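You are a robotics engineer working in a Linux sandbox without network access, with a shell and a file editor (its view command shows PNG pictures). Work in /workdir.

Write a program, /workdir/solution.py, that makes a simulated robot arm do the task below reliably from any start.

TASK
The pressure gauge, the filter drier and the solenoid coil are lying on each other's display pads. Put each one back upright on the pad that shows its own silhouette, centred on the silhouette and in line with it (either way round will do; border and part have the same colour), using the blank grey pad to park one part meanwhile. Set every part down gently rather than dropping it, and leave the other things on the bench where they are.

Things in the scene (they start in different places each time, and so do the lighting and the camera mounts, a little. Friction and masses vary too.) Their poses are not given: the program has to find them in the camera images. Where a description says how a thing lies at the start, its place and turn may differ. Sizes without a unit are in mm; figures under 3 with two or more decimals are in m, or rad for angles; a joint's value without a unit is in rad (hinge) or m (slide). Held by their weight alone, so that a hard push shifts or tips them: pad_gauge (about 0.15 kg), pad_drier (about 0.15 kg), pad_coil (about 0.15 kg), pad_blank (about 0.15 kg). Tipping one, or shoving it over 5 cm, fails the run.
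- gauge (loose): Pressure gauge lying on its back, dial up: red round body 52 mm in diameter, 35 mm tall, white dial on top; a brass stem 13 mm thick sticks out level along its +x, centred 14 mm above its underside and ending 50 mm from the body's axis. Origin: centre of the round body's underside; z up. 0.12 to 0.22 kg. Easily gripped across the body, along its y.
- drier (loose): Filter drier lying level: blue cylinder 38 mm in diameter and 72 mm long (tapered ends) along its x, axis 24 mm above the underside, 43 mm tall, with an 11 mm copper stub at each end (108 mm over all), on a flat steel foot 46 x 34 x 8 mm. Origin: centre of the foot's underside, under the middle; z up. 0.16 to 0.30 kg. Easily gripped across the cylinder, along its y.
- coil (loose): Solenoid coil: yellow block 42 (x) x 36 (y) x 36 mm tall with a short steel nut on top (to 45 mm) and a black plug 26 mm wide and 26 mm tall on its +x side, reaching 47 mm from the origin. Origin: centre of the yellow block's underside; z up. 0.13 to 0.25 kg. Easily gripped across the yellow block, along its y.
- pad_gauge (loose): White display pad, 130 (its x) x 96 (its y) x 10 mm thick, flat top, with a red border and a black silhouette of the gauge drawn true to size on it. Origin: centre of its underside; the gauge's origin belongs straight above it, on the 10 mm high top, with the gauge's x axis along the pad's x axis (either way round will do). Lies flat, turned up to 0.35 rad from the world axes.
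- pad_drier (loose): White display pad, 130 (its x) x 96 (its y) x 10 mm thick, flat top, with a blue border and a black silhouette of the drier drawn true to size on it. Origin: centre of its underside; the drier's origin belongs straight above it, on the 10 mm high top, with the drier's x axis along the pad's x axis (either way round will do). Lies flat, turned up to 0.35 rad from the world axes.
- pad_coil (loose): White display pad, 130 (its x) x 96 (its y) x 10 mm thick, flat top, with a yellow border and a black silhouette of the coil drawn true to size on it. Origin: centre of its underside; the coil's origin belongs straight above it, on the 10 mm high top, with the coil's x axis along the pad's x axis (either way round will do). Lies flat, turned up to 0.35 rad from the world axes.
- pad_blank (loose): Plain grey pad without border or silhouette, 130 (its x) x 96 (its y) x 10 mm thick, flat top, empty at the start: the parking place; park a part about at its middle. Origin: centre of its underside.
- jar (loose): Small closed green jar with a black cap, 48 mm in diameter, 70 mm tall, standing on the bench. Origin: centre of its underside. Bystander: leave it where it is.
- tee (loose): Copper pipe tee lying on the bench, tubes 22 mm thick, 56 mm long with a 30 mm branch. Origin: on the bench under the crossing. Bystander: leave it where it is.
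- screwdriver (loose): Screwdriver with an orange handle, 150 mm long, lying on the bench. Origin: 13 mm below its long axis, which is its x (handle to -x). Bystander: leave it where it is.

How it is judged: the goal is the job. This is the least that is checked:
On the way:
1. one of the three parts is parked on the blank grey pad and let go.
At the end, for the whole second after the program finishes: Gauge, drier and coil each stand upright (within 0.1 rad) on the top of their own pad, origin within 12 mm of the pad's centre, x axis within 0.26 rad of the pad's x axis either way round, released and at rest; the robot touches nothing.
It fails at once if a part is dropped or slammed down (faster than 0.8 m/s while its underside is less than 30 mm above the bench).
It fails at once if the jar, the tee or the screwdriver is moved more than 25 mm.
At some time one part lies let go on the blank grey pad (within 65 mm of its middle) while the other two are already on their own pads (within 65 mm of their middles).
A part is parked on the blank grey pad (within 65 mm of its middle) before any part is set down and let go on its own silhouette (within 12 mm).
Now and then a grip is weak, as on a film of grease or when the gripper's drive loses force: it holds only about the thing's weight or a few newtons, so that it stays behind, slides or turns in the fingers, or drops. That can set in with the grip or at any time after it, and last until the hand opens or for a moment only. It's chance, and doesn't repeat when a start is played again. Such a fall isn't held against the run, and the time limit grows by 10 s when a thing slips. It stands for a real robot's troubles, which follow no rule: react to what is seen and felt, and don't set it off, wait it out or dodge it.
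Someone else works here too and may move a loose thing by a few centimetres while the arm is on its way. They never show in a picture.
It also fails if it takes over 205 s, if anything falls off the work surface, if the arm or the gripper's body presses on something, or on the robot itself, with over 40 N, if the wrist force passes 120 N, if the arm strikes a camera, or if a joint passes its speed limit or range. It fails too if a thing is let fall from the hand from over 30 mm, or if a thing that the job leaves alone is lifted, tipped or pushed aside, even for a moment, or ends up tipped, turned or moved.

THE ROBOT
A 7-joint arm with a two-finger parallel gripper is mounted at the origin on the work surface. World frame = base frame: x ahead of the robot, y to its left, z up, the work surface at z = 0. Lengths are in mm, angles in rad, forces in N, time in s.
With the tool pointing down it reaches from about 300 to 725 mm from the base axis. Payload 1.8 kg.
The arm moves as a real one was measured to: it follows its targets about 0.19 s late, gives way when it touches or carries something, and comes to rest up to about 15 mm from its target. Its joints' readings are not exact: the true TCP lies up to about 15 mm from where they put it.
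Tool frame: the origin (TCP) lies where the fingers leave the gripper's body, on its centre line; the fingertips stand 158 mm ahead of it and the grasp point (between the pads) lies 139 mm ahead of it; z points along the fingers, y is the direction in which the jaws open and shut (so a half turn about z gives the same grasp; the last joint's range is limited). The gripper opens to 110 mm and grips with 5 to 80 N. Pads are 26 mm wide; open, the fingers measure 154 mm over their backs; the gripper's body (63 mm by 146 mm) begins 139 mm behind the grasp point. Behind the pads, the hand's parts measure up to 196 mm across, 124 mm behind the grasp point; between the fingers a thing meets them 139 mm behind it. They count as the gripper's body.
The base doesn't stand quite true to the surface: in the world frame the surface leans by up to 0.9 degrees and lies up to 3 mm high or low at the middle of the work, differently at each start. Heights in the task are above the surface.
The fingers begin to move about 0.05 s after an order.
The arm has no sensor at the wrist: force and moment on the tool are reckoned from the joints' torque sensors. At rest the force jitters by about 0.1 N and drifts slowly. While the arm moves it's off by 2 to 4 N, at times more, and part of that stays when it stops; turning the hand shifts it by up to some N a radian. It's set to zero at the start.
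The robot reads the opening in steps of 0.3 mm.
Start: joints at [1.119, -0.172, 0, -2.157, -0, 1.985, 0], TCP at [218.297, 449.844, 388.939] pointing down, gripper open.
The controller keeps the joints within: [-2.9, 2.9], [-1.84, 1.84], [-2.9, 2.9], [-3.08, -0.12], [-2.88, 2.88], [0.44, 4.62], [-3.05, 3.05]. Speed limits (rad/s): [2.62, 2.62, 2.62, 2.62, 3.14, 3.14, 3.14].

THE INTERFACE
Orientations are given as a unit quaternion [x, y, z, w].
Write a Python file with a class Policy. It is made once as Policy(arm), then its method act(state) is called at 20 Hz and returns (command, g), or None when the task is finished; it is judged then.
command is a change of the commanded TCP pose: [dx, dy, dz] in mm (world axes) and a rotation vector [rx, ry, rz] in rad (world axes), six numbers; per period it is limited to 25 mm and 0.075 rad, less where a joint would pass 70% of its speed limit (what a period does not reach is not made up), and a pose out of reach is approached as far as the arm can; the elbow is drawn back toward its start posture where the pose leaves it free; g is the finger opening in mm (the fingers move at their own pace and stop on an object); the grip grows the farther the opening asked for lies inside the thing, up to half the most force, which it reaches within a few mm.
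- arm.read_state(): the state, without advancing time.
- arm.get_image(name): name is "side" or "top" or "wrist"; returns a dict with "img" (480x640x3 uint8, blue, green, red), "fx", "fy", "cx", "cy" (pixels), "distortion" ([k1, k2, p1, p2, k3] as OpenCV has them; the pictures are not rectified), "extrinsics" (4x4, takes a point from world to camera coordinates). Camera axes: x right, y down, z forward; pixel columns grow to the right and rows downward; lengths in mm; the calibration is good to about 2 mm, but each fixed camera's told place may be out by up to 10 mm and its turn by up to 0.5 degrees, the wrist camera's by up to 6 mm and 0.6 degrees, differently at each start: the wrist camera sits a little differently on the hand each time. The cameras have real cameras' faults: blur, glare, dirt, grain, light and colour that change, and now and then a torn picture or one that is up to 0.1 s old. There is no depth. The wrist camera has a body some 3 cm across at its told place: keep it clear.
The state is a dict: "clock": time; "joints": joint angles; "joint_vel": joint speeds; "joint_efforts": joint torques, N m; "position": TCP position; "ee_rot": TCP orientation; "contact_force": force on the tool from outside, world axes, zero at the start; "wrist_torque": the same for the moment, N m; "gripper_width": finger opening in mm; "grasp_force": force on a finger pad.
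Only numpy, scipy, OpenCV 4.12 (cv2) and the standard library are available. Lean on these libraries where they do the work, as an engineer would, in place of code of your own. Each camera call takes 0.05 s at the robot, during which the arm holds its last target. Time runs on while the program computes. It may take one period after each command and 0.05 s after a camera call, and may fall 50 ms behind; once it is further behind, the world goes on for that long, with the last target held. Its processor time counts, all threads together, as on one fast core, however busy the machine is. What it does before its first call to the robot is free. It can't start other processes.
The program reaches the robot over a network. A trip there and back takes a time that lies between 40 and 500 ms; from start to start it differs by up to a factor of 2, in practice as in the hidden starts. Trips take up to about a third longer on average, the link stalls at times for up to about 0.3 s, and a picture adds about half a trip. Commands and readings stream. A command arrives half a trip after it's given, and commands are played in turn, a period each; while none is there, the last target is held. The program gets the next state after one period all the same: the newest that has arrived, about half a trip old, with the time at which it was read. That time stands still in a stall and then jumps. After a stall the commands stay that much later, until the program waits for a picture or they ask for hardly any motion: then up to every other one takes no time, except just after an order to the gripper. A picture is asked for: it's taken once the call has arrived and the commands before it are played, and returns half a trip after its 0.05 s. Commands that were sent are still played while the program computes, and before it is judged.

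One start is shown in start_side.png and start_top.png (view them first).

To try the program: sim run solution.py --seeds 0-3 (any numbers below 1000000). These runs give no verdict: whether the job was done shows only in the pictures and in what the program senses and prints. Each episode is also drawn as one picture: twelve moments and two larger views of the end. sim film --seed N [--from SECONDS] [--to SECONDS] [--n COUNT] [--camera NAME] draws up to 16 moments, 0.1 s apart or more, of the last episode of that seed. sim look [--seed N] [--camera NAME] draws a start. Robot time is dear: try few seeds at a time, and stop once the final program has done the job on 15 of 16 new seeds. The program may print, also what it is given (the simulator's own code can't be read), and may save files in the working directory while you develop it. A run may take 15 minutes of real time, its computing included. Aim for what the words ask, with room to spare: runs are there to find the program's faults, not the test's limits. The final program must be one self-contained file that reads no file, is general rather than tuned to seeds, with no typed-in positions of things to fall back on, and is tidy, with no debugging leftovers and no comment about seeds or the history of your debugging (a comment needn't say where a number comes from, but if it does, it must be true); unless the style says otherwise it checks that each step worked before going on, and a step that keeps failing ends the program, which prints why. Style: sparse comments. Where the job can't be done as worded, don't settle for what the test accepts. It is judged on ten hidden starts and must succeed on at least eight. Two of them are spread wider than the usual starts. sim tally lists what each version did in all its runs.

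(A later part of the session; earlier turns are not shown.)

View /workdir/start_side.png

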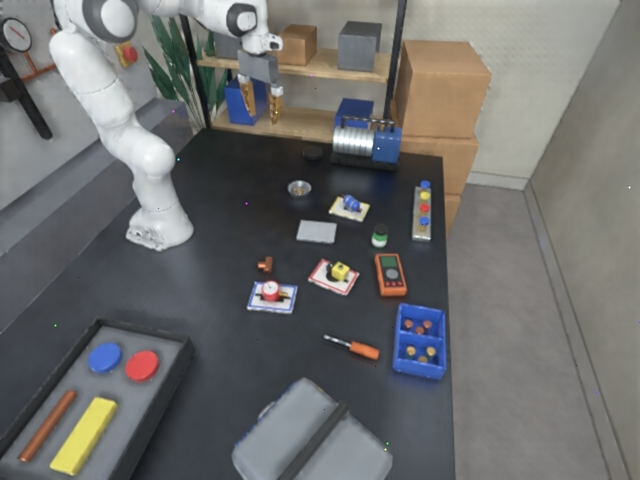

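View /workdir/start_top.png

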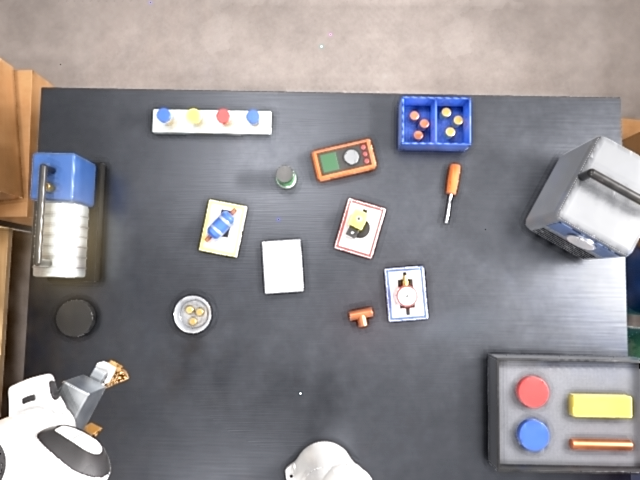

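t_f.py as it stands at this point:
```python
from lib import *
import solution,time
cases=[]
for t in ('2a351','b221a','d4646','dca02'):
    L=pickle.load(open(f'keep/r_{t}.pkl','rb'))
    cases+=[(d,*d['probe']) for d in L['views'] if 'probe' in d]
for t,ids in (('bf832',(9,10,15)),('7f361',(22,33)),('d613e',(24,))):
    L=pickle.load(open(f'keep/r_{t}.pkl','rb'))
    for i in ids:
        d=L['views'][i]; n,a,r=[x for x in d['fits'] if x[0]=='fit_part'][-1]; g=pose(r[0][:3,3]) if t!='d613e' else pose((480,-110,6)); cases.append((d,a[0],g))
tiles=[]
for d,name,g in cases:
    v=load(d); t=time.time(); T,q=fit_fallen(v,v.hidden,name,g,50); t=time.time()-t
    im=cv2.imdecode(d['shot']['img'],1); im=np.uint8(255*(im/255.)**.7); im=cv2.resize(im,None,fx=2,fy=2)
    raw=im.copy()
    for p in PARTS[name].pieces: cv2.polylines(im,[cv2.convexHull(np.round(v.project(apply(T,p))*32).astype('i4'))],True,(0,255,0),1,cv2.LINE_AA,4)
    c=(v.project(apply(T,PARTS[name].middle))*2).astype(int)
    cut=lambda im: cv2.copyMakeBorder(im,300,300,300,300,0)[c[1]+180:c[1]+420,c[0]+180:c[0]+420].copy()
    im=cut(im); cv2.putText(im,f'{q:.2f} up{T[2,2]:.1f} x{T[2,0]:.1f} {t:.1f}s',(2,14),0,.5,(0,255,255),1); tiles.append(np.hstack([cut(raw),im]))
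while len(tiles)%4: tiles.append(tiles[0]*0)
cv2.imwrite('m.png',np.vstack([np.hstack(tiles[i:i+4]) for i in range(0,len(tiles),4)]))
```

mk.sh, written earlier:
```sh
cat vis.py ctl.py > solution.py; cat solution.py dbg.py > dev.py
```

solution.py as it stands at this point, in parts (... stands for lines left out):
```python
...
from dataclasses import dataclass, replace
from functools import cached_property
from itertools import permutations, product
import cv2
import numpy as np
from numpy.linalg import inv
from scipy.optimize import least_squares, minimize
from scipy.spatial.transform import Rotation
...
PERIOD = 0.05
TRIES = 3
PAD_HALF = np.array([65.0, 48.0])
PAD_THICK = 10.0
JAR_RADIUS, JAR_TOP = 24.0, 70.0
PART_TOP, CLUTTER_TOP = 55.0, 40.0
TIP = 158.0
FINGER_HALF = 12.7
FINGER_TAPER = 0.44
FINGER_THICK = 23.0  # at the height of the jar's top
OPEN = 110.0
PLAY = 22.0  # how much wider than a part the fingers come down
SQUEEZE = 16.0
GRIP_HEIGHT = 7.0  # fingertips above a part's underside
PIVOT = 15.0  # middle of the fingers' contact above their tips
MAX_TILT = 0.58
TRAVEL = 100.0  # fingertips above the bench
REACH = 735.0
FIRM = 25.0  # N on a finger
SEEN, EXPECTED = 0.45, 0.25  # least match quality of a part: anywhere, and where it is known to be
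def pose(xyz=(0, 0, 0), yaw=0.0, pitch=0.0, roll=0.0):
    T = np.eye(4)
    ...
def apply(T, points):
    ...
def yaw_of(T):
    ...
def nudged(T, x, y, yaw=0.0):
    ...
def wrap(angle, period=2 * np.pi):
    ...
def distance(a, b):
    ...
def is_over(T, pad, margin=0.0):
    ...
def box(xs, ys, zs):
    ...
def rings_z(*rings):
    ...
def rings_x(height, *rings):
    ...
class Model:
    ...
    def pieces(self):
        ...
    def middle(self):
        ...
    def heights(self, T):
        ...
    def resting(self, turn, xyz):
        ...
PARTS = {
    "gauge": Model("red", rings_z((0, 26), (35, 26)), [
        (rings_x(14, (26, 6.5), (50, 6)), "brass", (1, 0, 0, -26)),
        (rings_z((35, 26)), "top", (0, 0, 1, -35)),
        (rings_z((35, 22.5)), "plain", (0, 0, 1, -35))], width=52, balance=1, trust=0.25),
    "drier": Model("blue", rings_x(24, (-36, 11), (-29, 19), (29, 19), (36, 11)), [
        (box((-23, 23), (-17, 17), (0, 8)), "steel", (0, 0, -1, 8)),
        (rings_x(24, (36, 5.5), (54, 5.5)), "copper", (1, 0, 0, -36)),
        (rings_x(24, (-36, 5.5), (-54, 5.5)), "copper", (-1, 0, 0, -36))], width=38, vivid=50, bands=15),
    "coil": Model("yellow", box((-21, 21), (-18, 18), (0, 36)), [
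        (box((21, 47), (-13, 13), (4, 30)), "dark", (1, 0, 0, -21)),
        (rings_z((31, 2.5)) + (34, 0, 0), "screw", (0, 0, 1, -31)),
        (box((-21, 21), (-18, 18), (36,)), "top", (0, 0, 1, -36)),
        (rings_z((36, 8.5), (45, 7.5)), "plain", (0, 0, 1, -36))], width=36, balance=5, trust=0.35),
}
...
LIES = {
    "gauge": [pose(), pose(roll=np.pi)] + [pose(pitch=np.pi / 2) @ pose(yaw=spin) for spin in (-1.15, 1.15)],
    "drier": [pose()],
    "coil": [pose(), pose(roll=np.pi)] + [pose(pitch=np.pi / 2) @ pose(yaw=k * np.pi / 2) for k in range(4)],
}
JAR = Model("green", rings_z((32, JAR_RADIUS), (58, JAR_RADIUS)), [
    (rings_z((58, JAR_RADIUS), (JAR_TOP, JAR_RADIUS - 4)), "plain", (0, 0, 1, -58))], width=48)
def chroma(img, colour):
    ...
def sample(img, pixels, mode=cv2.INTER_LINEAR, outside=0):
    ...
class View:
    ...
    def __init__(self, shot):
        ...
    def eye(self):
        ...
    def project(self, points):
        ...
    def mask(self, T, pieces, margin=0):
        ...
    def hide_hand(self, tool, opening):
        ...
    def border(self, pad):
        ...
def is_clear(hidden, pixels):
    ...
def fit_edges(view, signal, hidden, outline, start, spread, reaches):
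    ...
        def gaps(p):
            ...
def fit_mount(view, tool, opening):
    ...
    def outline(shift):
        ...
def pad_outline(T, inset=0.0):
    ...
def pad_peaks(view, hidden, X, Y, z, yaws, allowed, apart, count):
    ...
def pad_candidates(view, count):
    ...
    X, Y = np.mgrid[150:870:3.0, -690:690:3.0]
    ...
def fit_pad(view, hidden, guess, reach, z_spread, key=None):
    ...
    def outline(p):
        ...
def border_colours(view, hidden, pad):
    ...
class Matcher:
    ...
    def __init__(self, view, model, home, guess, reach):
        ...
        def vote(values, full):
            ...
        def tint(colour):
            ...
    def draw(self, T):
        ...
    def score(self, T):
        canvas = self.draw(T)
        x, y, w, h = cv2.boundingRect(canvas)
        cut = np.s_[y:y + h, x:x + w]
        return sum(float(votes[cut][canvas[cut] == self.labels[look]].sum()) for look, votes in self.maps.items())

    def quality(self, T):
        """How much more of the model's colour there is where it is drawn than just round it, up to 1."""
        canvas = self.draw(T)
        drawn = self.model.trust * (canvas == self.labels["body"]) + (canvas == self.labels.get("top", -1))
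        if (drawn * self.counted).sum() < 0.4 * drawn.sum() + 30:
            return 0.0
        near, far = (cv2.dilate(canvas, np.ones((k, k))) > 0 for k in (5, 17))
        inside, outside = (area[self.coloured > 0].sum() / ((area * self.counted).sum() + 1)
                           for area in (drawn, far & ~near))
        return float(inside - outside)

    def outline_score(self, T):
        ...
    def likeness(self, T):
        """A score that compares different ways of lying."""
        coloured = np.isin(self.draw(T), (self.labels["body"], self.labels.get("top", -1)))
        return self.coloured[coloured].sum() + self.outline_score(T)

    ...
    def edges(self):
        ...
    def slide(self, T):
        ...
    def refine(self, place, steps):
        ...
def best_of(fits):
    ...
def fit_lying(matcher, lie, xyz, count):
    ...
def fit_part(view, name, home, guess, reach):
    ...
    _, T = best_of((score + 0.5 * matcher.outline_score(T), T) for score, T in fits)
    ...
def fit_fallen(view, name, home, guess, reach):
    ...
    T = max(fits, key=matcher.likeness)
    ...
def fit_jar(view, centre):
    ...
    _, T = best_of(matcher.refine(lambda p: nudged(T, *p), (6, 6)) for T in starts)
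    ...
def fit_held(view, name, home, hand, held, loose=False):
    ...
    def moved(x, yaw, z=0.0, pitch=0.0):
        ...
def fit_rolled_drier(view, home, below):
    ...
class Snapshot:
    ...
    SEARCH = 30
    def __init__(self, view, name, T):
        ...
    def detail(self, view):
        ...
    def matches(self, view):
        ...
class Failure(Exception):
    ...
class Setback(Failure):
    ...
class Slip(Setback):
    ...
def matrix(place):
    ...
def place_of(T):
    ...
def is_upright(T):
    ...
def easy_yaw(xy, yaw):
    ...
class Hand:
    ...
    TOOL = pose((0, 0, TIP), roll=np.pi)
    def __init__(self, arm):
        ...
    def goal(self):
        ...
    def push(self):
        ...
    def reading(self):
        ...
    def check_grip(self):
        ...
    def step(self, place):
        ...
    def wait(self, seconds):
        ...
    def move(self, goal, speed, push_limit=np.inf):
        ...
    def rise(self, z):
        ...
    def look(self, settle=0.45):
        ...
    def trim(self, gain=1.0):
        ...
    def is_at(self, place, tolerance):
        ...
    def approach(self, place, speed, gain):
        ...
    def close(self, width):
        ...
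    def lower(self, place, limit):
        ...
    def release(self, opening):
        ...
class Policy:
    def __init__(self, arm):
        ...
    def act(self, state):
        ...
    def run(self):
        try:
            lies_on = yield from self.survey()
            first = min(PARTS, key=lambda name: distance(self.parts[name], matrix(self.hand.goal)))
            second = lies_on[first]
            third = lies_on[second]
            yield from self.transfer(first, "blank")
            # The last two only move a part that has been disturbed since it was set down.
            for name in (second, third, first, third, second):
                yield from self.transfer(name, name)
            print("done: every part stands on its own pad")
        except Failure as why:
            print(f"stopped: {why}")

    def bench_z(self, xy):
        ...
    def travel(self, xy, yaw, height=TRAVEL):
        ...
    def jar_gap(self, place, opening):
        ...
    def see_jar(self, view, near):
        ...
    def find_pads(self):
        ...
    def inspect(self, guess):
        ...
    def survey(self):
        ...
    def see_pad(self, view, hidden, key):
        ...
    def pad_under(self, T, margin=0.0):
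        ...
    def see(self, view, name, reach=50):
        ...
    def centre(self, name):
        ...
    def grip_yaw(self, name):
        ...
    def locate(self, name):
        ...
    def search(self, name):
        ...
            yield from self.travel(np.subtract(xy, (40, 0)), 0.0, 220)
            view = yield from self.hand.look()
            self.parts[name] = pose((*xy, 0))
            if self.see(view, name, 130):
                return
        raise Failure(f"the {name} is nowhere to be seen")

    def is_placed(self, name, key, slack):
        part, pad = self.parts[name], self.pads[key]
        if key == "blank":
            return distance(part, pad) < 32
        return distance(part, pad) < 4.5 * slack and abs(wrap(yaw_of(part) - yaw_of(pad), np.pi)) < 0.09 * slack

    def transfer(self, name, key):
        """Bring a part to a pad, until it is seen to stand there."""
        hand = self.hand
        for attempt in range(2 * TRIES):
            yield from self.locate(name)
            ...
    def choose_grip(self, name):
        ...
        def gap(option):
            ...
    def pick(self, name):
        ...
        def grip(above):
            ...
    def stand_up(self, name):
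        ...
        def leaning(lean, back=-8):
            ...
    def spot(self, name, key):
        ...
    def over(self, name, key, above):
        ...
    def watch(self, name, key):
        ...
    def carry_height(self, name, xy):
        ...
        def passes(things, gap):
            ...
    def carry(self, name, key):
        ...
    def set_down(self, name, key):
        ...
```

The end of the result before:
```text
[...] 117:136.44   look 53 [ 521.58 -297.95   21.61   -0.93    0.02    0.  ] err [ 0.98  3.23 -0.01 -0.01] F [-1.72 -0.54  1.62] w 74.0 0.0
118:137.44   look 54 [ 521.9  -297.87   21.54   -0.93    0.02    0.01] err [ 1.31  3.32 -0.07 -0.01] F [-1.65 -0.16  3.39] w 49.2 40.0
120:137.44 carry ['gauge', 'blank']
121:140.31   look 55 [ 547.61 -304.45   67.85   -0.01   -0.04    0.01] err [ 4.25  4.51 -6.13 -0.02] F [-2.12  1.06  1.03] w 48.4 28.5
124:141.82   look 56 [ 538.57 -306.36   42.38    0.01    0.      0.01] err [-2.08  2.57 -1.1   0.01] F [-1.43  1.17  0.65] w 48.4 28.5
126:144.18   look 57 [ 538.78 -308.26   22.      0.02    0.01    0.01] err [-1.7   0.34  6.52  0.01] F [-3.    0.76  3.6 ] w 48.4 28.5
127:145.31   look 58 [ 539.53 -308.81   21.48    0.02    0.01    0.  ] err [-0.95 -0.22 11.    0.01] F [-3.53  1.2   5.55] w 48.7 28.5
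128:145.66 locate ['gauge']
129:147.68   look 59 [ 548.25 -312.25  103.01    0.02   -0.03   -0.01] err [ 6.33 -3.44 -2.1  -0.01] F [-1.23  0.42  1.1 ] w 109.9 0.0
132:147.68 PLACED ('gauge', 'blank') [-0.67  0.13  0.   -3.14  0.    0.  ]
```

```bash
cd /workdir && for f in d/r_d4646.txt d/r_37ecd.txt; do echo == $f; grep -E " w [0-9.]+ [0-9.]+$|FAIL" $f | awk '($NF>1 && $NF<25) || /FAIL/' | cut -c1-190; done; grep -n "fit_fallen" d/r_dca02.txt | cut -c1-150; cat show.py; cat t_r.py
```

```text
== d/r_d4646.txt
 36.86   look 18 [691.73   0.03  29.61   0.22   0.01  -0.  ] err [2.79 0.87 1.63 0.  ] F [-0.8   1.96  0.49] w 36.4 4.9
 38.23   look 19 [691.75   0.26  29.62   0.22   0.01   0.  ] err [2.81 1.1  1.63 0.  ] F [-0.74  1.88  0.51] w 36.4 5.6
 39.33 FAIL carry it slipped out of the fingers
== d/r_37ecd.txt
62: 56.06     fit_fallen gauge [ 520.15 -322.22   40.05    2.17    0.42    1.57] q=0.85
77: 78.55     fit_fallen gauge [ 532.64 -317.41   49.13   -1.72    0.      3.14] q=0.96
90:101.21     fit_fallen gauge [ 514.77 -295.03   40.29    0.43    0.42    1.57] q=0.89
103:122.06     fit_fallen gauge [ 520.16 -303.62   14.62    2.21    0.      0.  ] q=0.98
107:124.99     fit_fallen gauge [ 520.64 -302.1    14.62    1.02    0.      0.  ] q=0.98
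110:128.94     fit_fallen gauge [ 521.08 -303.24   14.62    2.23    0.      0.  ] q=0.96
113:132.80     fit_fallen gauge [ 520.8  -302.27   14.62    2.21    0.      0.  ] q=0.98
116:134.49     fit_fallen gauge [ 521.2  -301.98   14.62    2.22    0.      0.  ] q=0.98
import sys
from lib import *
L=pickle.load(open(f'd/r_{sys.argv[1]}.pkl','rb')); tiles=[]
def draw(v,im,m,T):
    for p in m.pieces: cv2.polylines(im,[cv2.convexHull(np.round(v.project(apply(T,p))*16).astype('i4'))],True,(0,255,0),1,cv2.LINE_AA,4)
for i in map(int,sys.argv[2:]):
    d=L['views'][i]; v=load(d); im=cv2.imdecode(d['shot']['img'],1)
    for n,a,r in d['fits']:
        if n=='fit_pad' and r is not None:
            for x in v.project(pad_outline(r)): cv2.circle(im,tuple(np.round(x).astype(int)),0,(255,0,255),-1)
        if n in('fit_part','fit_fallen') and r[1]>.25: draw(v,im,PARTS[a[0]],r[0])
        if n=='fit_rolled_drier': draw(v,im,PARTS['drier'],r)
        if n=='fit_held': draw(v,im,PARTS[a[0]],a[1]@r)
        if n=='fit_jar' and r is not None: draw(v,im,JAR,r)
    cv2.putText(im,f"{i} t={d['t']:.1f}",(5,25),0,.8,(0,255,255),2); tiles.append(im)
while len(tiles)%3: tiles.append(tiles[0]*0)
cv2.imwrite('m.png',np.vstack([np.hstack(tiles[i:i+3]) for i in range(0,len(tiles),3)]))
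from lib import *
import collections,sys
from multiprocessing import Pool
def go(f):
    L=pickle.load(open(f,'rb')); out=[]
    for i,d in enumerate(L['views']):
        if 'here' not in d: continue
        p=[x[2] for x in d['fits'] if x[0]=='fit_pad' and x[2] is not None]
        if not p: continue
        v=load(d); c=border_colours(v,v.hidden,p[0]); k=max(c,key=c.get)
        out.append(('border',k,float(c[k] if k!='blank' else -max(list(c.values())[:3])),f,i))
        for n,a,r in d['fits']:
            if n=='fit_part' and r[1]>.62 and is_over(r[0],p[0]):
                T,q=fit_part(v,a[0],p[0] if k==a[0] else None,pose(r[0][:3,3]),50)
                out.append(('q',a[0],q,f,i)); out.append(('d',a[0],-distance(T,r[0]),f,i)); out.append(('yaw',a[0],-abs(wrap(yaw_of(T)-yaw_of(r[0]),np.pi)),f,i))
    return out
if __name__=='__main__':
    fs=[f for f in glob.glob('d/r_*.pkl')+glob.glob('old/r_*.pkl') if not any(t in f for t in('941d9','63470','8c24f'))]
    S=collections.defaultdict(list)
    for o in Pool(4).map(go,fs):
        for x in o: S[x[:2]].append(x[2:])
    for k in sorted(S): print(k,len(S[k]),[(round(a,2),b[-9:-4],c) for a,b,c in sorted(S[k])[:4]])
```

```bash
cd /workdir && python3 -c "
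import pickle
L=pickle.load(open('d/r_d4646.pkl','rb'))
for s,sent,o in L['states']:
    if 35.5<s['clock']<40.5: print(round(s['clock'],2),o,round(s['gripper_width'],1),round(s['grasp_force'],1),round(s['position'][2],1),s['contact_force'])
"
```

```text
35.88 22.0 60.1 0.0 187.6 [-0.88968324  1.93278775  0.84196796]
35.92 22.0 60.1 0.0 187.6 [-0.8482848   1.94381736  0.83946933]
35.99 22.0 60.1 0.0 187.6 [-0.93618767  2.07814361  0.63106617]
36.03 22.0 60.1 0.0 187.6 [-0.92674344  1.84202965  0.64987594]
36.09 22.0 60.1 0.0 187.6 [-0.90503632  1.96300034  0.6516326 ]
36.13 22.0 60.1 0.0 187.6 [-0.76725715  1.96898448  0.70846724]
36.18 22.0 60.1 0.0 187.6 [-0.8223569   1.91650728  0.67260655]
36.23 22.0 50.9 0.0 187.6 [-0.83115972  1.96591789  0.7823215 ]
36.27 22.0 37.3 1.8 187.6 [-0.81627502  1.25079088  0.3914936 ]
36.33 22.0 35.1 39.9 187.6 [-0.8789546   1.87249944  0.56296822]
36.91 60.0 36.4 4.9 187.6 [-0.69224018  1.89465965  0.44932432]
36.96 60.0 36.4 4.9 187.6 [-0.82903453  1.98991902  0.40374989]
37.01 60.0 36.4 4.9 187.6 [-0.87819193  1.98461567  0.47908656]
37.06 60.0 36.4 4.9 187.6 [-0.84153754  1.9156328   0.53491475]
37.11 60.0 36.4 4.9 187.6 [-0.76744018  1.93131871  0.37627063]
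37.16 60.0 36.4 4.9 187.6 [-0.73074739  1.82031762  0.44587877]
37.22 60.0 36.4 4.9 187.6 [-0.76881712  1.8961647   0.38714596]
37.26 22.0 41.3 0.0 187.6 [-0.77163011  2.00120496  0.42641615]
37.3 22.0 51.4 0.0 187.6 [-0.69989993  1.94125261  0.41262038]
37.36 22.0 57.4 0.0 187.6 [-0.61756801  1.83798641  0.45890221]
37.39 22.0 58.8 0.0 187.6 [-0.70969829  1.90622235  0.47250696]
37.44 22.0 59.6 0.0 187.6 [-0.77317305  1.84754047  0.45501804]
37.51 22.0 59.8 0.0 187.6 [-0.64680308  1.98528183  0.56473887]
37.54 22.0 59.8 0.0 187.6 [-0.74927762  1.87796886  0.59510202]
37.61 22.0 55.2 0.0 187.6 [-0.72940429  1.84598028  0.49409083]
37.65 22.0 43.0 0.0 187.6 [-0.74501704  1.83625041  0.60057692]
37.7 22.0 33.5 40.0 187.6 [-0.82465606  1.97652054  0.48770577]
38.28 22.0 36.4 5.6 187.6 [-0.74143503  1.90986211  0.52272321]
38.33 22.0 36.4 5.6 187.6 [-0.83606614  1.90241331  0.54967167]
38.38 22.0 36.4 5.6 187.6 [-0.6806174   1.8309004   0.58139752]
38.42 22.0 36.4 5.6 187.6 [-0.8737257   1.82839825  0.57699706]
38.48 22.0 36.4 5.6 187.6 [-0.80550423  1.88389402  0.51400672]
38.53 22.0 36.4 5.6 187.6 [-0.75576013  1.86081948  0.57064463]
38.58 22.0 36.4 5.6 187.6 [-0.85728691  1.81979495  0.52609724]
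38.63 22.0 36.4 5.6 187.6 [-0.70793439  1.88016717  0.5348806 ]
38.68 22.0 36.4 5.6 187.6 [-0.69400034  1.9613809   0.62205532]
38.73 22.0 36.4 5.6 187.6 [-0.81337201  1.97212807  0.7174454 ]
38.78 22.0 36.4 5.6 187.6 [-0.72056057  2.12066887  0.70189952]
38.83 22.0 36.4 5.6 187.6 [-0.42914813  2.13490967  1.0471816 ]
38.88 22.0 36.4 5.6 187.5 [-0.39645451  2.22354408  1.06234524]
38.94 22.0 36.4 5.6 187.5 [-0.47943916  2.21418415  0.89147145]
38.99 22.0 36.4 5.6 187.7 [-0.62803849  2.24835554  0.06102307]
39.03 22.0 36.4 5.6 188.1 [-1.14378201  2.4494162  -0.72441521]
39.09 22.0 36.4 5.6 189.7 [-1.27296874  2.94240402 -1.70206937]
39.13 22.0 36.4 5.6 192.1 [-0.98079328  2.53234808 -2.64713784]
39.18 22.0 36.4 5.5 196.4 [-0.05754358  2.52752892 -2.59094671]
39.23 22.0 34.0 5.4 202.5 [-0.00271334  1.86345987 -1.17381182]
39.27 22.0 28.8 1.2 209.2 [ 0.76696344  1.21075991 -1.49534391]
39.33 22.0 23.9 0.0 220.4 [-0.20211463  1.59985147 -0.85931056]
39.37 60.0 22.8 0.0 227.1 [-0.02179467  1.71038154 -0.33361497]
39.42 60.0 22.3 0.0 238.7 [-0.06390695  1.45458918 -0.55229645]
39.47 60.0 22.0 0.0 246.4 [ 0.01967929  2.12742425 -0.0023303 ]
39.53 60.0 22.0 0.0 256.8 [-0.2305354   1.01267463  0.40350445]
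39.58 60.0 22.0 0.0 262.3 [-0.09259668  1.74345629  0.6909057 ]
39.63 60.0 22.0 0.0 265.8 [-0.61069102  2.27791176  0.34140558]
39.67 110.0 22.0 0.0 267.3 [-2.65240879e-01  2.81027270e+00 -3.40758513e-05]
39.73 110.0 26.7 0.0 267.8 [-0.21668282  2.77632288  0.15399613]
39.78 110.0 41.9 0.0 267.3 [0.13431311 2.1679183  0.40204422]
39.83 110.0 52.5 0.0 266.6 [-0.16190611  2.27156438  0.42243983]
39.87 110.0 56.8 0.0 265.9 [0.07098624 2.23023605 0.63529572]
39.92 110.0 59.0 0.0 265.2 [0.55815287 2.19478649 0.48321632]
39.98 110.0 59.8 0.0 264.6 [0.66746026 2.21481608 0.55068951]
40.04 110.0 66.6 0.0 264.3 [0.39141138 2.02068276 0.46226673]
40.08 110.0 80.0 0.0 264.3 [0.45006016 2.50238303 0.68652177]
40.12 110.0 95.2 0.0 264.3 [0.76637202 2.21128184 0.74219239]
40.18 110.0 105.5 0.0 264.3 [0.43585477 1.79063977 0.71775729]
40.23 110.0 108.5 0.0 264.4 [0.18843275 1.41555224 0.31690197]
40.28 110.0 109.3 0.0 264.7 [0.07412149 0.96552669 0.16274721]
40.33 110.0 109.9 0.0 265.1 [-0.29543723  0.87138331 -0.54477619]
40.38 110.0 109.9 0.0 265.6 [-0.62463139  0.59533832 -0.35220774]
```

```bash
cd /workdir && python3 show.py dca02 22 26 30 32 40 47
```

View /workdir/m.png

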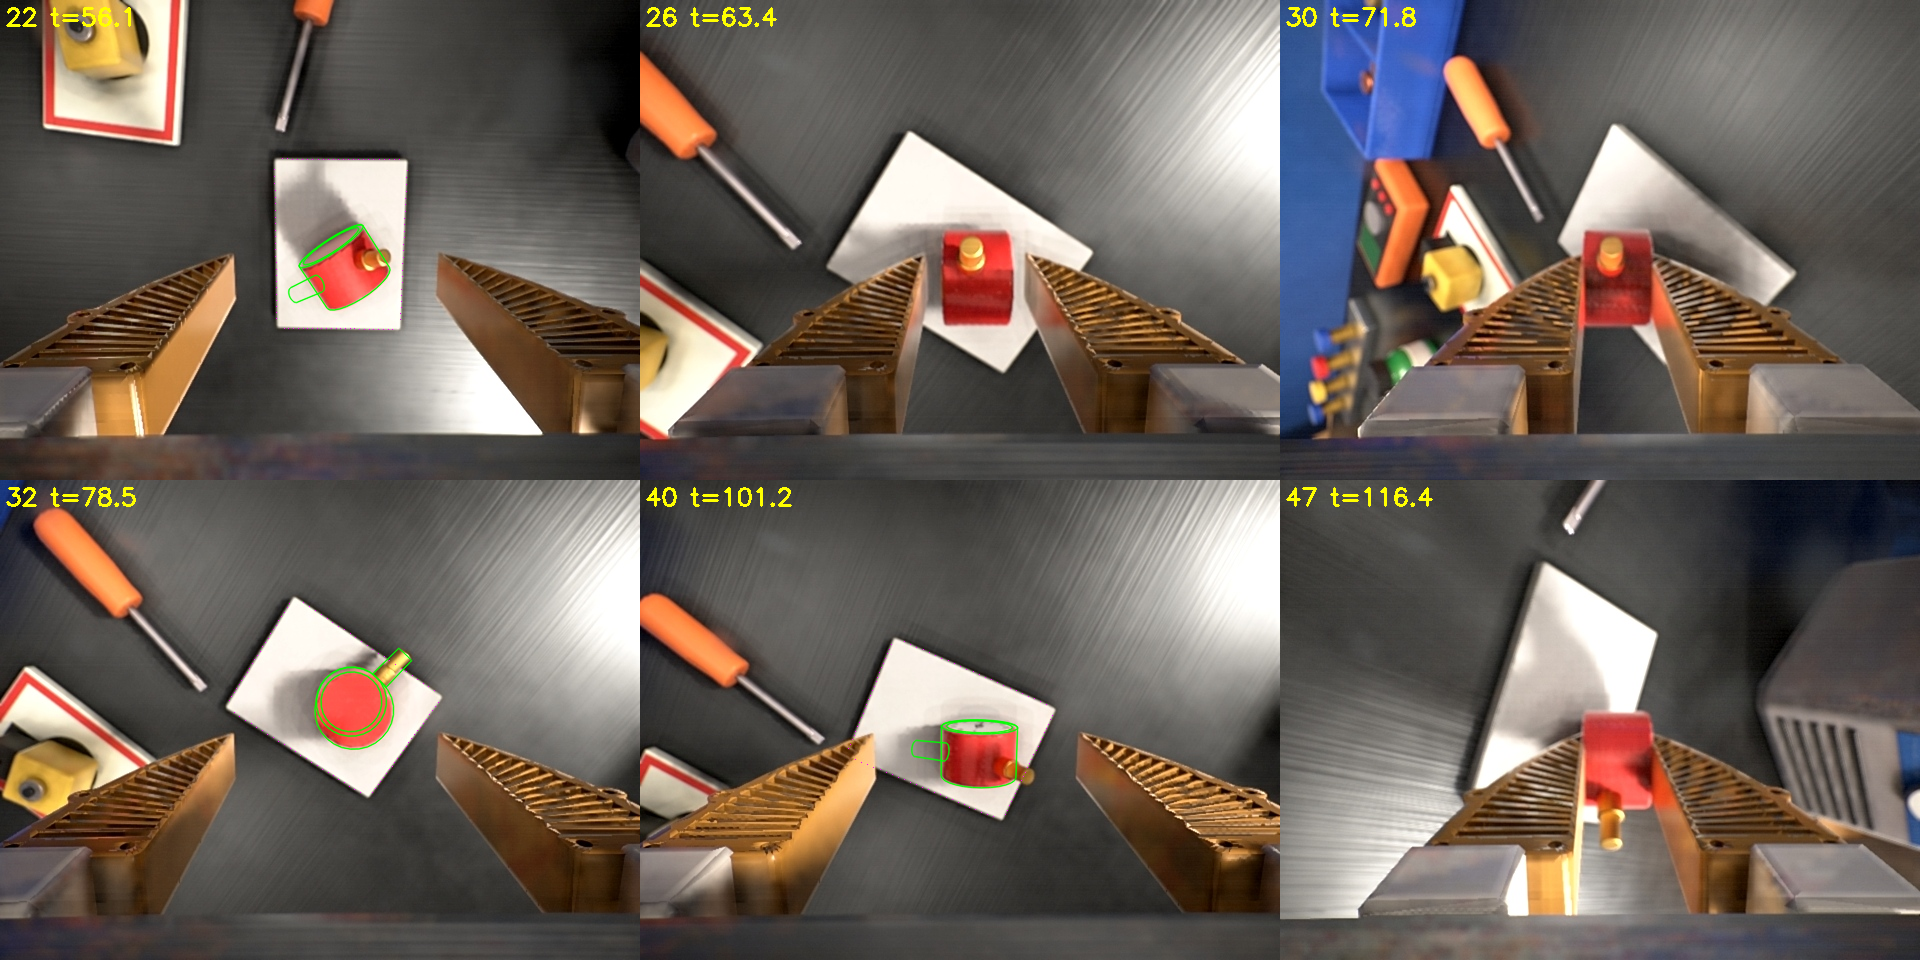

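```bash
cd /workdir && cat lib.py; cat > t_f.py <<'E'
from lib import *
import time
from multiprocessing import Pool
def lik(m,T,w):
    c=m.draw(T); s=m.likeness(T)
    if 'brass' in m.maps: s+=w*(m.maps['brass'][c==m.labels['brass']]).sum()
    return s
def go(f):
    L=pickle.load(open(f,'rb')); out=[]
    for i,d in enumerate(L['views']):
        for n,a,r in d['fits']:
            if n=='fit_fallen' and a[0]=='gauge' and r[1]>.4:
                v=load(d); g=[x for x in a if isinstance(x,np.ndarray)][-1]
                m=Matcher(v,replace(PARTS['gauge'],trust=.7),None,g,a[-1])
                row=f'{f} {i} old {place_of(r[0])[3:].round(2)} z{r[0][:3,2].round(1)}'
                for spins in((-1.15,1.15),(-1.15,-.45,.45,1.15)):
                    lies=[pose(),pose(roll=np.pi)]+[pose(pitch=np.pi/2)@pose(yaw=s+np.pi*0) for s in spins]
                    fits=[T for lie in lies for _,T in fit_lying(m,lie,g[:3,3],4)]
                    for w in(1,3):
                        T=max(fits,key=lambda T:lik(m,T,w)); row+=f' | x{T[:3,0].round(1)} z{T[:3,2].round(1)}'
                out.append(row)
    return out
if __name__=='__main__':
    for o in Pool(4).map(go,glob.glob('d/r_*.pkl')+glob.glob('keep/*.pkl')):
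        for x in o: print(x)
E
python3 t_f.py
```

```text
import pickle,glob
from solution import *
np.set_printoptions(precision=2,suppress=True,linewidth=200)
def load(d):
    img=cv2.imdecode(d['shot']['img'],1); v=View({**d['shot'],'img':img}); v.extrinsics=d['E']; v.hidden=np.unpackbits(d['hidden']).reshape(480,640)>0; return v
d/r_bf832.pkl 43 old [-0.76  0.42 -1.57] z[0.7 0.7 0. ] | x[ 0.7 -0.6 -0.4] z[0.7 0.7 0. ] | x[ 0.7 -0.6 -0.4] z[0.7 0.7 0. ] | x[ 0.7 -0.6 -0.4] z[0.7 0.7 0. ] | x[ 0.7 -0.6 -0.4] z[0.7 0.7 0. ]
d/r_bf832.pkl 43 old [-0.74  0.42 -1.57] z[0.7 0.7 0. ] | x[ 0.7 -0.6 -0.4] z[0.7 0.7 0. ] | x[ 0.7 -0.6 -0.4] z[0.7 0.7 0. ] | x[ 0.7 -0.6 -0.4] z[0.7 0.7 0. ] | x[ 0.7 -0.6 -0.4] z[0.7 0.7 0. ]
d/r_bf832.pkl 44 old [-0.75  0.42 -1.57] z[0.7 0.7 0. ] | x[ 0.7 -0.6 -0.4] z[0.7 0.7 0. ] | x[ 0.7 -0.6 -0.4] z[0.7 0.7 0. ] | x[ 0.7 -0.6 -0.4] z[0.7 0.7 0. ] | x[ 0.7 -0.6 -0.4] z[0.7 0.7 0. ]
d/r_dca02.pkl 22 old [2.17 0.42 1.57] z[0.8 0.6 0. ] | x[-0.5  0.8 -0.4] z[0.8 0.6 0. ] | x[ 0.4 -0.8 -0.4] z[0.9 0.5 0. ] | x[-0.5  0.8 -0.4] z[0.8 0.6 0. ] | x[ 0.4 -0.8 -0.4] z[0.9 0.5 0. ]
d/r_dca02.pkl 32 old [-1.72  0.    3.14] z[-0.  0. -1.] | x[-0.2 -1.   0. ] z[-0.  0. -1.] | x[-0.2 -1.   0. ] z[-0.  0. -1.] | x[-0.2 -1.   0. ] z[-0.  0. -1.] | x[-0.2 -1.   0. ] z[-0.  0. -1.]
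d/r_dca02.pkl 40 old [0.43 0.42 1.57] z[ 0.4 -0.9  0. ] | x[-0.8 -0.4 -0.4] z[ 0.4 -0.9  0. ] | x[-0.9  0.1 -0.4] z[0.1 1.  0. ] | x[-0.8 -0.4 -0.4] z[ 0.4 -0.9  0. ] | x[-0.9  0.1 -0.4] z[0.1 1.  0. ]
d/r_dca02.pkl 48 old [2.21 0.   0.  ] z[0. 0. 1.] | x[-0.6  0.8  0. ] z[0. 0. 1.] | x[-0.6  0.8  0. ] z[0. 0. 1.] | x[-0.6  0.8  0. ] z[0. 0. 1.] | x[-0.6  0.8  0. ] z[0. 0. 1.]
d/r_dca02.pkl 49 old [1.02 0.   0.  ] z[0. 0. 1.] | x[-0.6  0.8  0. ] z[0. 0. 1.] | x[-0.6  0.8  0. ] z[0. 0. 1.] | x[-0.6  0.8  0. ] z[0. 0. 1.] | x[-0.6  0.8  0. ] z[0. 0. 1.]
d/r_dca02.pkl 50 old [2.23 0.   0.  ] z[0. 0. 1.] | x[-0.6  0.8  0. ] z[0. 0. 1.] | x[-0.6  0.8  0. ] z[0. 0. 1.] | x[-0.6  0.8  0. ] z[0. 0. 1.] | x[-0.6  0.8  0. ] z[0. 0. 1.]
d/r_dca02.pkl 51 old [2.21 0.   0.  ] z[0. 0. 1.] | x[-0.6  0.8  0. ] z[0. 0. 1.] | x[-0.6  0.8  0. ] z[0. 0. 1.] | x[-0.6  0.8  0. ] z[0. 0. 1.] | x[-0.6  0.8  0. ] z[0. 0. 1.]
d/r_dca02.pkl 52 old [2.22 0.   0.  ] z[0. 0. 1.] | x[-0.6  0.8  0. ] z[0. 0. 1.] | x[-0.6  0.8  0. ] z[0. 0. 1.] | x[-0.6  0.8  0. ] z[0. 0. 1.] | x[-0.6  0.8  0. ] z[0. 0. 1.]
d/r_37ecd.pkl 23 old [-0.99  0.42 -1.57] z[0.8 0.6 0. ] | x[-0.7  0.6 -0.4] z[0.7 0.7 0. ] | x[-0.7  0.6 -0.4] z[0.7 0.7 0. ] | x[-0.7  0.6 -0.4] z[0.7 0.7 0. ] | x[-0.7  0.6 -0.4] z[0.7 0.7 0. ]
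d/r_37ecd.pkl 32 old [2.97 0.   0.  ] z[0. 0. 1.] | x[-1.   0.2  0. ] z[0. 0. 1.] | x[-1.   0.2  0. ] z[0. 0. 1.] | x[-1.   0.2  0. ] z[0. 0. 1.] | x[-1.   0.2  0. ] z[0. 0. 1.]
d/r_37ecd.pkl 33 old [2.98 0.   0.  ] z[0. 0. 1.] | x[-1.   0.2  0. ] z[0. 0. 1.] | x[-1.   0.2  0. ] z[0. 0. 1.] | x[-1.   0.2  0. ] z[0. 0. 1.] | x[-1.   0.2  0. ] z[0. 0. 1.]
d/r_d613e.pkl 24 old [-3.04  0.    0.  ] z[0. 0. 1.] | x[-1.  -0.1  0. ] z[0. 0. 1.] | x[-1.  -0.1  0. ] z[0. 0. 1.] | x[-1.  -0.1  0. ] z[0. 0. 1.] | x[-1.  -0.1  0. ] z[0. 0. 1.]
d/r_d613e.pkl 24 old [-3.01  0.    0.  ] z[0. 0. 1.] | x[-1.  -0.1  0. ] z[0. 0. 1.] | x[-1.  -0.1  0. ] z[0. 0. 1.] | x[-1.  -0.1  0. ] z[0. 0. 1.] | x[-1.  -0.1  0. ] z[0. 0. 1.]
d/r_d613e.pkl 25 old [-2.47  0.    0.  ] z[0. 0. 1.] | x[-1.  -0.2  0. ] z[0. 0. 1.] | x[-1.  -0.2  0. ] z[0. 0. 1.] | x[-1.  -0.2  0. ] z[0. 0. 1.] | x[-1.  -0.2  0. ] z[0. 0. 1.]
d/r_d613e.pkl 26 old [-1.46  0.    0.  ] z[0. 0. 1.] | x[-1.  -0.2  0. ] z[0. 0. 1.] | x[-1.  -0.2  0. ] z[0. 0. 1.] | x[-1.  -0.2  0. ] z[0. 0. 1.] | x[-1.  -0.2  0. ] z[0. 0. 1.]
d/r_d613e.pkl 27 old [-3.02  0.    0.  ] z[0. 0. 1.] | x[-1.  -0.2  0. ] z[0. 0. 1.] | x[-1.  -0.2  0. ] z[0. 0. 1.] | x[-1.  -0.2  0. ] z[0. 0. 1.] | x[-1.  -0.2  0. ] z[0. 0. 1.]
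d/r_d613e.pkl 28 old [1.88 0.   0.  ] z[0. 0. 1.] | x[-1.  -0.2  0. ] z[0. 0. 1.] | x[-1.  -0.2  0. ] z[0. 0. 1.] | x[-1.  -0.2  0. ] z[0. 0. 1.] | x[-1.  -0.2  0. ] z[0. 0. 1.]
d/r_d613e.pkl 29 old [-2.44  0.    0.  ] z[0. 0. 1.] | x[-1.  -0.1  0. ] z[0. 0. 1.] | x[-1.  -0.1  0. ] z[0. 0. 1.] | x[-1.  -0.1  0. ] z[0. 0. 1.] | x[-1.  -0.1  0. ] z[0. 0. 1.]
d/r_d613e.pkl 30 old [-2.98  0.    0.  ] z[0. 0. 1.] | x[-1.  -0.2  0. ] z[0. 0. 1.] | x[-1.  -0.2  0. ] z[0. 0. 1.] | x[-1.  -0.2  0. ] z[0. 0. 1.] | x[-1.  -0.2  0. ] z[0. 0. 1.]
d/r_d613e.pkl 31 old [2.11 0.   0.  ] z[0. 0. 1.] | x[-1.  -0.2  0. ] z[0. 0. 1.] | x[-1.  -0.2  0. ] z[0. 0. 1.] | x[-1.  -0.2  0. ] z[0. 0. 1.] | x[-1.  -0.2  0. ] z[0. 0. 1.]
d/r_d613e.pkl 32 old [-3.05  0.    0.  ] z[0. 0. 1.] | x[-1.  -0.1  0. ] z[0. 0. 1.] | x[-1.  -0.1  0. ] z[0. 0. 1.] | x[-1.  -0.1  0. ] z[0. 0. 1.] | x[-1.  -0.1  0. ] z[0. 0. 1.]
d/r_d613e.pkl 33 old [1.82 0.   0.  ] z[0. 0. 1.] | x[-1.  -0.2  0. ] z[0. 0. 1.] | x[-1.  -0.2  0. ] z[0. 0. 1.] | x[-1.  -0.2  0. ] z[0. 0. 1.] | x[-1.  -0.2  0. ] z[0. 0. 1.]
d/r_d613e.pkl 34 old [-3.06  0.    0.  ] z[0. 0. 1.] | x[-1.  -0.1  0. ] z[0. 0. 1.] | x[-1.  -0.1  0. ] z[0. 0. 1.] | x[-1.  -0.1  0. ] z[0. 0. 1.] | x[-1.  -0.1  0. ] z[0. 0. 1.]
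d/r_d613e.pkl 35 old [2.73 0.   0.  ] z[0. 0. 1.] | x[-1.  -0.2  0. ] z[0. 0. 1.] | x[-1.  -0.2  0. ] z[0. 0. 1.] | x[-1.  -0.2  0. ] z[0. 0. 1.] | x[-1.  -0.2  0. ] z[0. 0. 1.]
d/r_d613e.pkl 36 old [-3.03  0.    0.  ] z[0. 0. 1.] | x[-1.  -0.1  0. ] z[0. 0. 1.] | x[-1.  -0.1  0. ] z[0. 0. 1.] | x[-1.  -0.1  0. ] z[0. 0. 1.] | x[-1.  -0.1  0. ] z[0. 0. 1.]
d/r_d613e.pkl 37 old [1.87 0.   0.  ] z[0. 0. 1.] | x[-1.  -0.2  0. ] z[0. 0. 1.] | x[-1.  -0.2  0. ] z[0. 0. 1.] | x[-1.  -0.2  0. ] z[0. 0. 1.] | x[-1.  -0.2  0. ] z[0. 0. 1.]
d/r_d613e.pkl 38 old [0.58 0.   0.  ] z[0. 0. 1.] | x[-1.  -0.1  0. ] z[0. 0. 1.] | x[-1.  -0.1  0. ] z[0. 0. 1.] | x[-1.  -0.1  0. ] z[0. 0. 1.] | x[-1.  -0.1  0. ] z[0. 0. 1.]
d/r_d613e.pkl 39 old [2.47 0.   0.  ] z[0. 0. 1.] | x[-1.  -0.2  0. ] z[0. 0. 1.] | x[-1.  -0.2  0. ] z[0. 0. 1.] | x[-1.  -0.2  0. ] z[0. 0. 1.] | x[-1.  -0.2  0. ] z[0. 0. 1.]
d/r_d613e.pkl 40 old [-3.01  0.    0.  ] z[0. 0. 1.] | x[-1.  -0.1  0. ] z[0. 0. 1.] | x[-1.  -0.1  0. ] z[0. 0. 1.] | x[-1.  -0.1  0. ] z[0. 0. 1.] | x[-1.  -0.1  0. ] z[0. 0. 1.]
d/r_d613e.pkl 41 old [2.67 0.   0.  ] z[0. 0. 1.] | x[-1.  -0.2  0. ] z[0. 0. 1.] | x[-1.  -0.2  0. ] z[0. 0. 1.] | x[-1.  -0.2  0. ] z[0. 0. 1.] | x[-1.  -0.2  0. ] z[0. 0. 1.]
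d/r_d613e.pkl 42 old [-3.03  0.    0.  ] z[0. 0. 1.] | x[-1.  -0.1  0. ] z[0. 0. 1.] | x[-1.  -0.1  0. ] z[0. 0. 1.] | x[-1.  -0.1  0. ] z[0. 0. 1.] | x[-1.  -0.1  0. ] z[0. 0. 1.]
d/r_d613e.pkl 43 old [1.94 0.   0.  ] z[0. 0. 1.] | x[-1.  -0.2  0. ] z[0. 0. 1.] | x[-1.  -0.2  0. ] z[0. 0. 1.] | x[-1.  -0.2  0. ] z[0. 0. 1.] | x[-1.  -0.2  0. ] z[0. 0. 1.]
d/r_d613e.pkl 44 old [-2.43  0.    0.  ] z[0. 0. 1.] | x[-1.  -0.1  0. ] z[0. 0. 1.] | x[-1.  -0.1  0. ] z[0. 0. 1.] | x[-1.  -0.1  0. ] z[0. 0. 1.] | x[-1.  -0.1  0. ] z[0. 0. 1.]
d/r_d613e.pkl 45 old [-2.98  0.    0.  ] z[0. 0. 1.] | x[-1.  -0.2  0. ] z[0. 0. 1.] | x[-1.  -0.2  0. ] z[0. 0. 1.] | x[-1.  -0.2  0. ] z[0. 0. 1.] | x[-1.  -0.2  0. ] z[0. 0. 1.]
d/r_d613e.pkl 46 old [2.04 0.   0.  ] z[0. 0. 1.] | x[-1.  -0.2  0. ] z[0. 0. 1.] | x[-1.  -0.2  0. ] z[0. 0. 1.] | x[-1.  -0.2  0. ] z[0. 0. 1.] | x[-1.  -0.2  0. ] z[0. 0. 1.]
d/r_d613e.pkl 47 old [-3.04  0.    0.  ] z[0. 0. 1.] | x[-1.  -0.1  0. ] z[0. 0. 1.] | x[-1.  -0.1  0. ] z[0. 0. 1.] | x[-1.  -0.1  0. ] z[0. 0. 1.] | x[-1.  -0.1  0. ] z[0. 0. 1.]
d/r_d613e.pkl 48 old [2.03 0.   0.  ] z[0. 0. 1.] | x[-1.  -0.2  0. ] z[0. 0. 1.] | x[-1.  -0.2  0. ] z[0. 0. 1.] | x[-1.  -0.2  0. ] z[0. 0. 1.] | x[-1.  -0.2  0. ] z[0. 0. 1.]
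d/r_d613e.pkl 49 old [0.79 0.   0.  ] z[0. 0. 1.] | x[-1.  -0.1  0. ] z[0. 0. 1.] | x[-1.  -0.1  0. ] z[0. 0. 1.] | x[-1.  -0.1  0. ] z[0. 0. 1.] | x[-1.  -0.1  0. ] z[0. 0. 1.]
```

```bash
cd /workdir && python3 - <<'E'
s=open('vis.py').read()
old='''        coloured = np.isin(self.draw(T), (self.labels["body"], self.labels.get("top", -1)))
        return self.coloured[coloured].sum() + self.outline_score(T)
'''
new='''        canvas = self.draw(T)
        coloured = np.isin(canvas, (self.labels["body"], self.labels.get("top", -1)))
        stem = self.maps["brass"][canvas == self.labels["brass"]].sum() if "brass" in self.maps else 0
        return self.coloured[coloured].sum() + stem + self.outline_score(T)
'''
assert old in s; open('vis.py','w').write(s.replace(old,new))
s=open('ctl.py').read()
old='''    def is_placed(self, name, key, slack):
        part, pad = self.parts[name], self.pads[key]
        if key == "blank":
            return distance(part, pad) < 32
        return distance(part, pad) < 4.5 * slack and abs(wrap(yaw_of(part) - yaw_of(pad), np.pi)) < 0.09 * slack
'''
new='''    def misfit(self, name, key):
        part, pad = self.parts[name], self.pads[key]
        return distance(part, pad), abs(wrap(yaw_of(part) - yaw_of(pad), np.pi))

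    def is_placed(self, name, key, slack):
        offset, turn = self.misfit(name, key)
        return offset < 32 if key == "blank" else offset < 4.5 * slack and turn < 0.09 * slack
'''
assert old in s; s=s.replace(old,new)
old='''            print("done: every part stands on its own pad")
'''
new='''            misfits = ("{} {:.1f} mm, {:.2f} rad".format(name, *self.misfit(name, name)) for name in PARTS)
            print("done: every part is seen on its own pad, off by", "; ".join(misfits))
'''
assert old in s; s=s.replace(old,new)
open('ctl.py','w').write(s)
E
sh mk.sh; awk 'length>120{print FILENAME": "FNR}' solution.py; python3 -m pyflakes solution.py 2>&1 | head; grep -n "#" solution.py | cut -c1-150
time (sim run solution.py --seeds 100-101 > o1.txt 2>&1 & sim run solution.py --seeds 102-103 > o2.txt 2>&1; wait); cat o1.txt o2.txt
```

```text
28:FINGER_THICK = 23.0  # at the height of the jar's top
30:PLAY = 22.0  # how much wider than a part the fingers come down
32:GRIP_HEIGHT = 7.0  # fingertips above a part's underside
33:PIVOT = 15.0  # middle of the fingers' contact above their tips
35:TRAVEL = 100.0  # fingertips above the bench
37:FIRM = 25.0  # N on a finger
38:SEEN, EXPECTED = 0.45, 0.25  # least match quality of a part: anywhere, and where it is known to be
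89:    body: np.ndarray  # convex
90:    attachments: list  # (convex points, look, plane that parts them from the body)
92:    balance: float = 0.0  # where along x to grip
93:    vivid: float = 14.0  # least strength of its colour, even under glare
94:    bands: int = 1  # pixels across bare bands that interrupt its colour
95:    trust: float = 1.0  # weight of the body's colour: steep glossy sides mirror the pad
128:# How a fallen part may lie. The drier looks much the same on its side: that is felt in the grip instead.
421:        layers.append((0.2 * (self.clear - 1), cut > 0))  # so that it does not hide behind the hand
477:    spin = name == "gauge"  # flat or long sides keep the others in line with the fingers
616:            self.bias = np.zeros(6)  # joint friction holds the arm back the other way now
636:        # The controller drops what a period cannot reach; beyond what friction explains, count it as not sent.
716:            # The last two only move a part that has been disturbed since it was set down.
779:        rows = np.vstack([np.c_[tops[:, :2], np.ones(4)], 60 * np.eye(2, 3)])  # damps the slopes
796:        if self.hand.opening < OPEN:  # a half-hidden pad gives a poor height
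831:            turn = misses and 0.6 * (-1) ** misses  # another viewpoint, in case of glare
944:        heading = np.arctan2(T[1, 2], T[0, 2])  # towards the side that is to rise
947:        elif name == "gauge":  # across dial and back; it topples the rest of the way
949:        elif name == "drier":  # by the stub nearer the base
952:        elif abs(T[2, 1]) > 0.5:  # across block and plug
seed 100: ran (106.0 s, 4.9 s of it while the program computed)
  peaks (forces smoothed over 0.04 s; joint_speed as a share of its limit): {'wrist_N': 6.2, 'joint_speed': 0.45}
  printed:
    done: every part is seen on its own pad, off by gauge 1.1 mm, 0.00 rad; drier 2.4 mm, 0.01 rad; coil 2.8 mm, 0.02 rad
seed 101: ran (113.55 s, 5.45 s of it while the program computed)
  peaks (forces smoothed over 0.04 s; joint_speed as a share of its limit): {'wrist_N': 6.36, 'joint_speed': 0.46}
  printed:
    done: every part is seen on its own pad, off by gauge 1.0 mm, 0.00 rad; drier 0.9 mm, 0.00 rad; coil 3.0 mm, 0.01 rad
seed 100 drawn, picture: /workdir/pics/film_49_100.png
seed 101 drawn, picture: /workdir/pics/film_49_101.png
2 run
seed 102: ran (95.79 s, 4.83 s of it while the program computed)
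  peaks (forces smoothed over 0.04 s; joint_speed as a share of its limit): {'wrist_N': 7.17, 'joint_speed': 0.29}; upsets: ['pad_blank was moved 26 mm at 2.8 s']
  printed:
    done: every part is seen on its own pad, off by gauge 2.4 mm, 0.02 rad; drier 0.5 mm, 0.01 rad; coil 1.6 mm, 0.01 rad
seed 103: ran (108.0 s, 5.13 s of it while the program computed)
  peaks (forces smoothed over 0.04 s; joint_speed as a share of its limit): {'wrist_N': 5.46, 'joint_speed': 0.38}; upsets: ['pad_blank was moved 18 mm at 2.8 s']
  printed:
    done: every part is seen on its own pad, off by gauge 0.4 mm, 0.00 rad; drier 0.7 mm, 0.00 rad; coil 1.1 mm, 0.01 rad
seed 102 drawn, picture: /workdir/pics/film_50_102.png
seed 103 drawn, picture: /workdir/pics/film_50_103.png
2 run

real	6m54.590s
user	0m0.185s
sys	0m0.027s
```

View /workdir/pics/film_49_100.png

```bash
cd /workdir && python3 -c "
import cv2;print(cv2.imread('pics/film_49_100.png').shape)"; (sim run solution.py --seeds 104-105 > o1.txt 2>&1 & sim run solution.py --seeds 106-107 > o2.txt 2>&1; wait); cat o1.txt o2.txt
```

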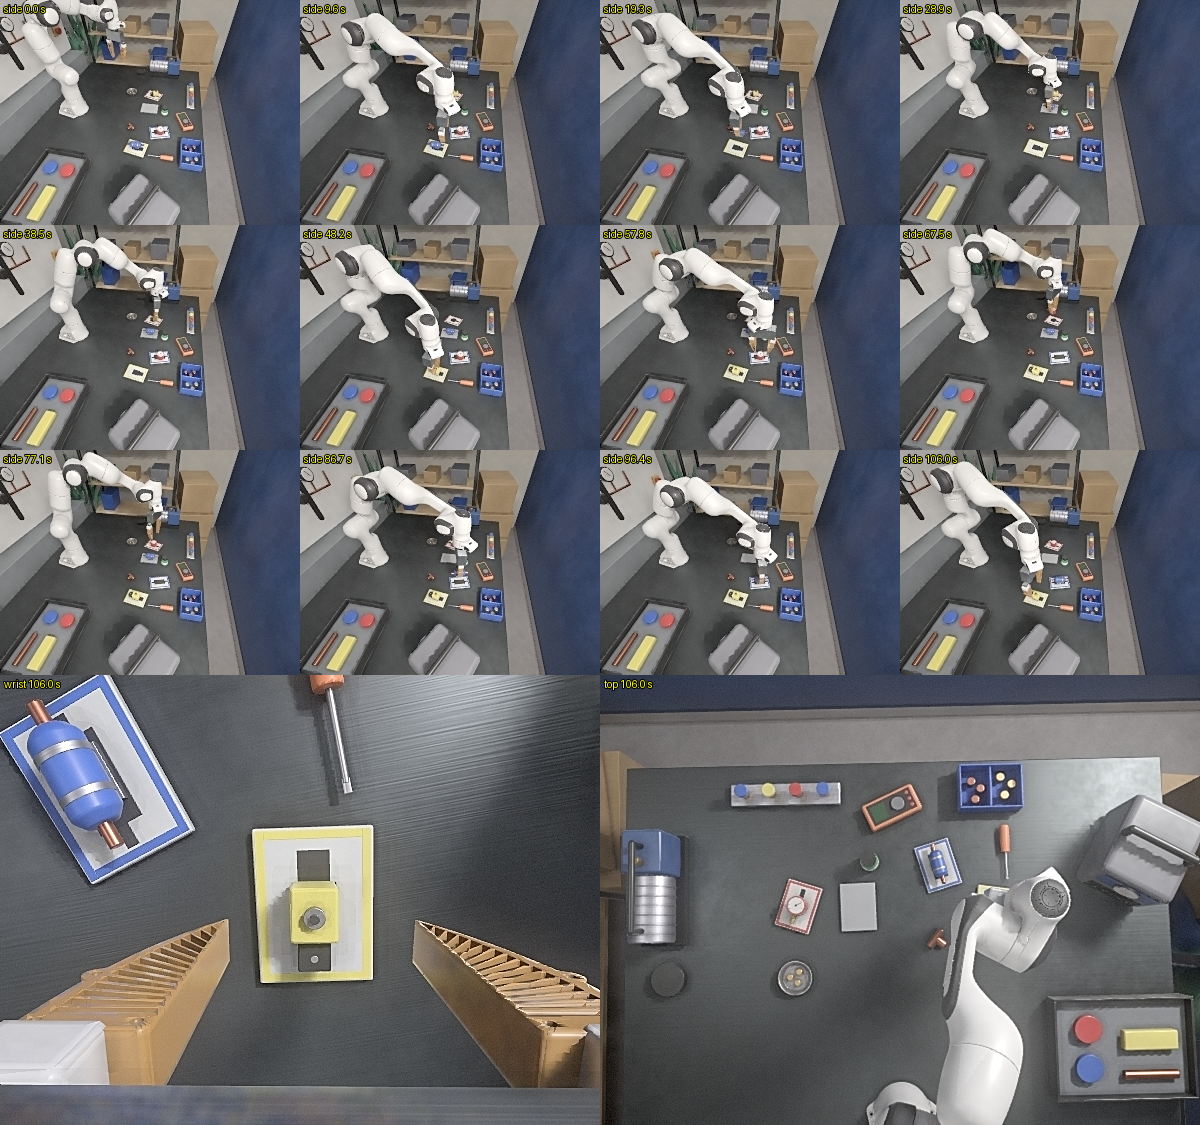

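```text
(1125, 1200, 3)
seed 104: ran (113.54 s, 6.07 s of it while the program computed)
  peaks (forces smoothed over 0.04 s; joint_speed as a share of its limit): {'wrist_N': 7.32, 'joint_speed': 0.44}
  printed:
    done: every part is seen on its own pad, off by gauge 1.6 mm, 0.00 rad; drier 0.8 mm, 0.01 rad; coil 0.4 mm, 0.00 rad
seed 105: ran (84.93 s, 5.06 s of it while the program computed)
  peaks (forces smoothed over 0.04 s; joint_speed as a share of its limit): {'wrist_N': 4.81, 'joint_speed': 0.34}; upsets: ['pad_blank was moved 29 mm at 5.4 s']
  printed:
    done: every part is seen on its own pad, off by gauge 0.5 mm, 0.00 rad; drier 2.1 mm, 0.00 rad; coil 3.8 mm, 0.00 rad
seed 104 drawn, picture: /workdir/pics/film_53_104.png
seed 105 drawn, picture: /workdir/pics/film_53_105.png
2 run
seed 106: ran (92.31 s, 5.12 s of it while the program computed)
  peaks (forces smoothed over 0.04 s; joint_speed as a share of its limit): {'wrist_N': 6.71, 'joint_speed': 0.4}
  printed:
    done: every part is seen on its own pad, off by gauge 1.4 mm, 0.01 rad; drier 1.3 mm, 0.00 rad; coil 1.7 mm, 0.00 rad
seed 107: ran (97.99 s, 5.21 s of it while the program computed)
  peaks (forces smoothed over 0.04 s; joint_speed as a share of its limit): {'wrist_N': 6.71, 'joint_speed': 0.36}
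  printed:
    done: every part is seen on its own pad, off by gauge 0.6 mm, 0.02 rad; drier 1.2 mm, 0.02 rad; coil 2.2 mm, 0.00 rad
seed 106 drawn, picture: /workdir/pics/film_54_106.png
seed 107 drawn, picture: /workdir/pics/film_54_107.png
2 run
```

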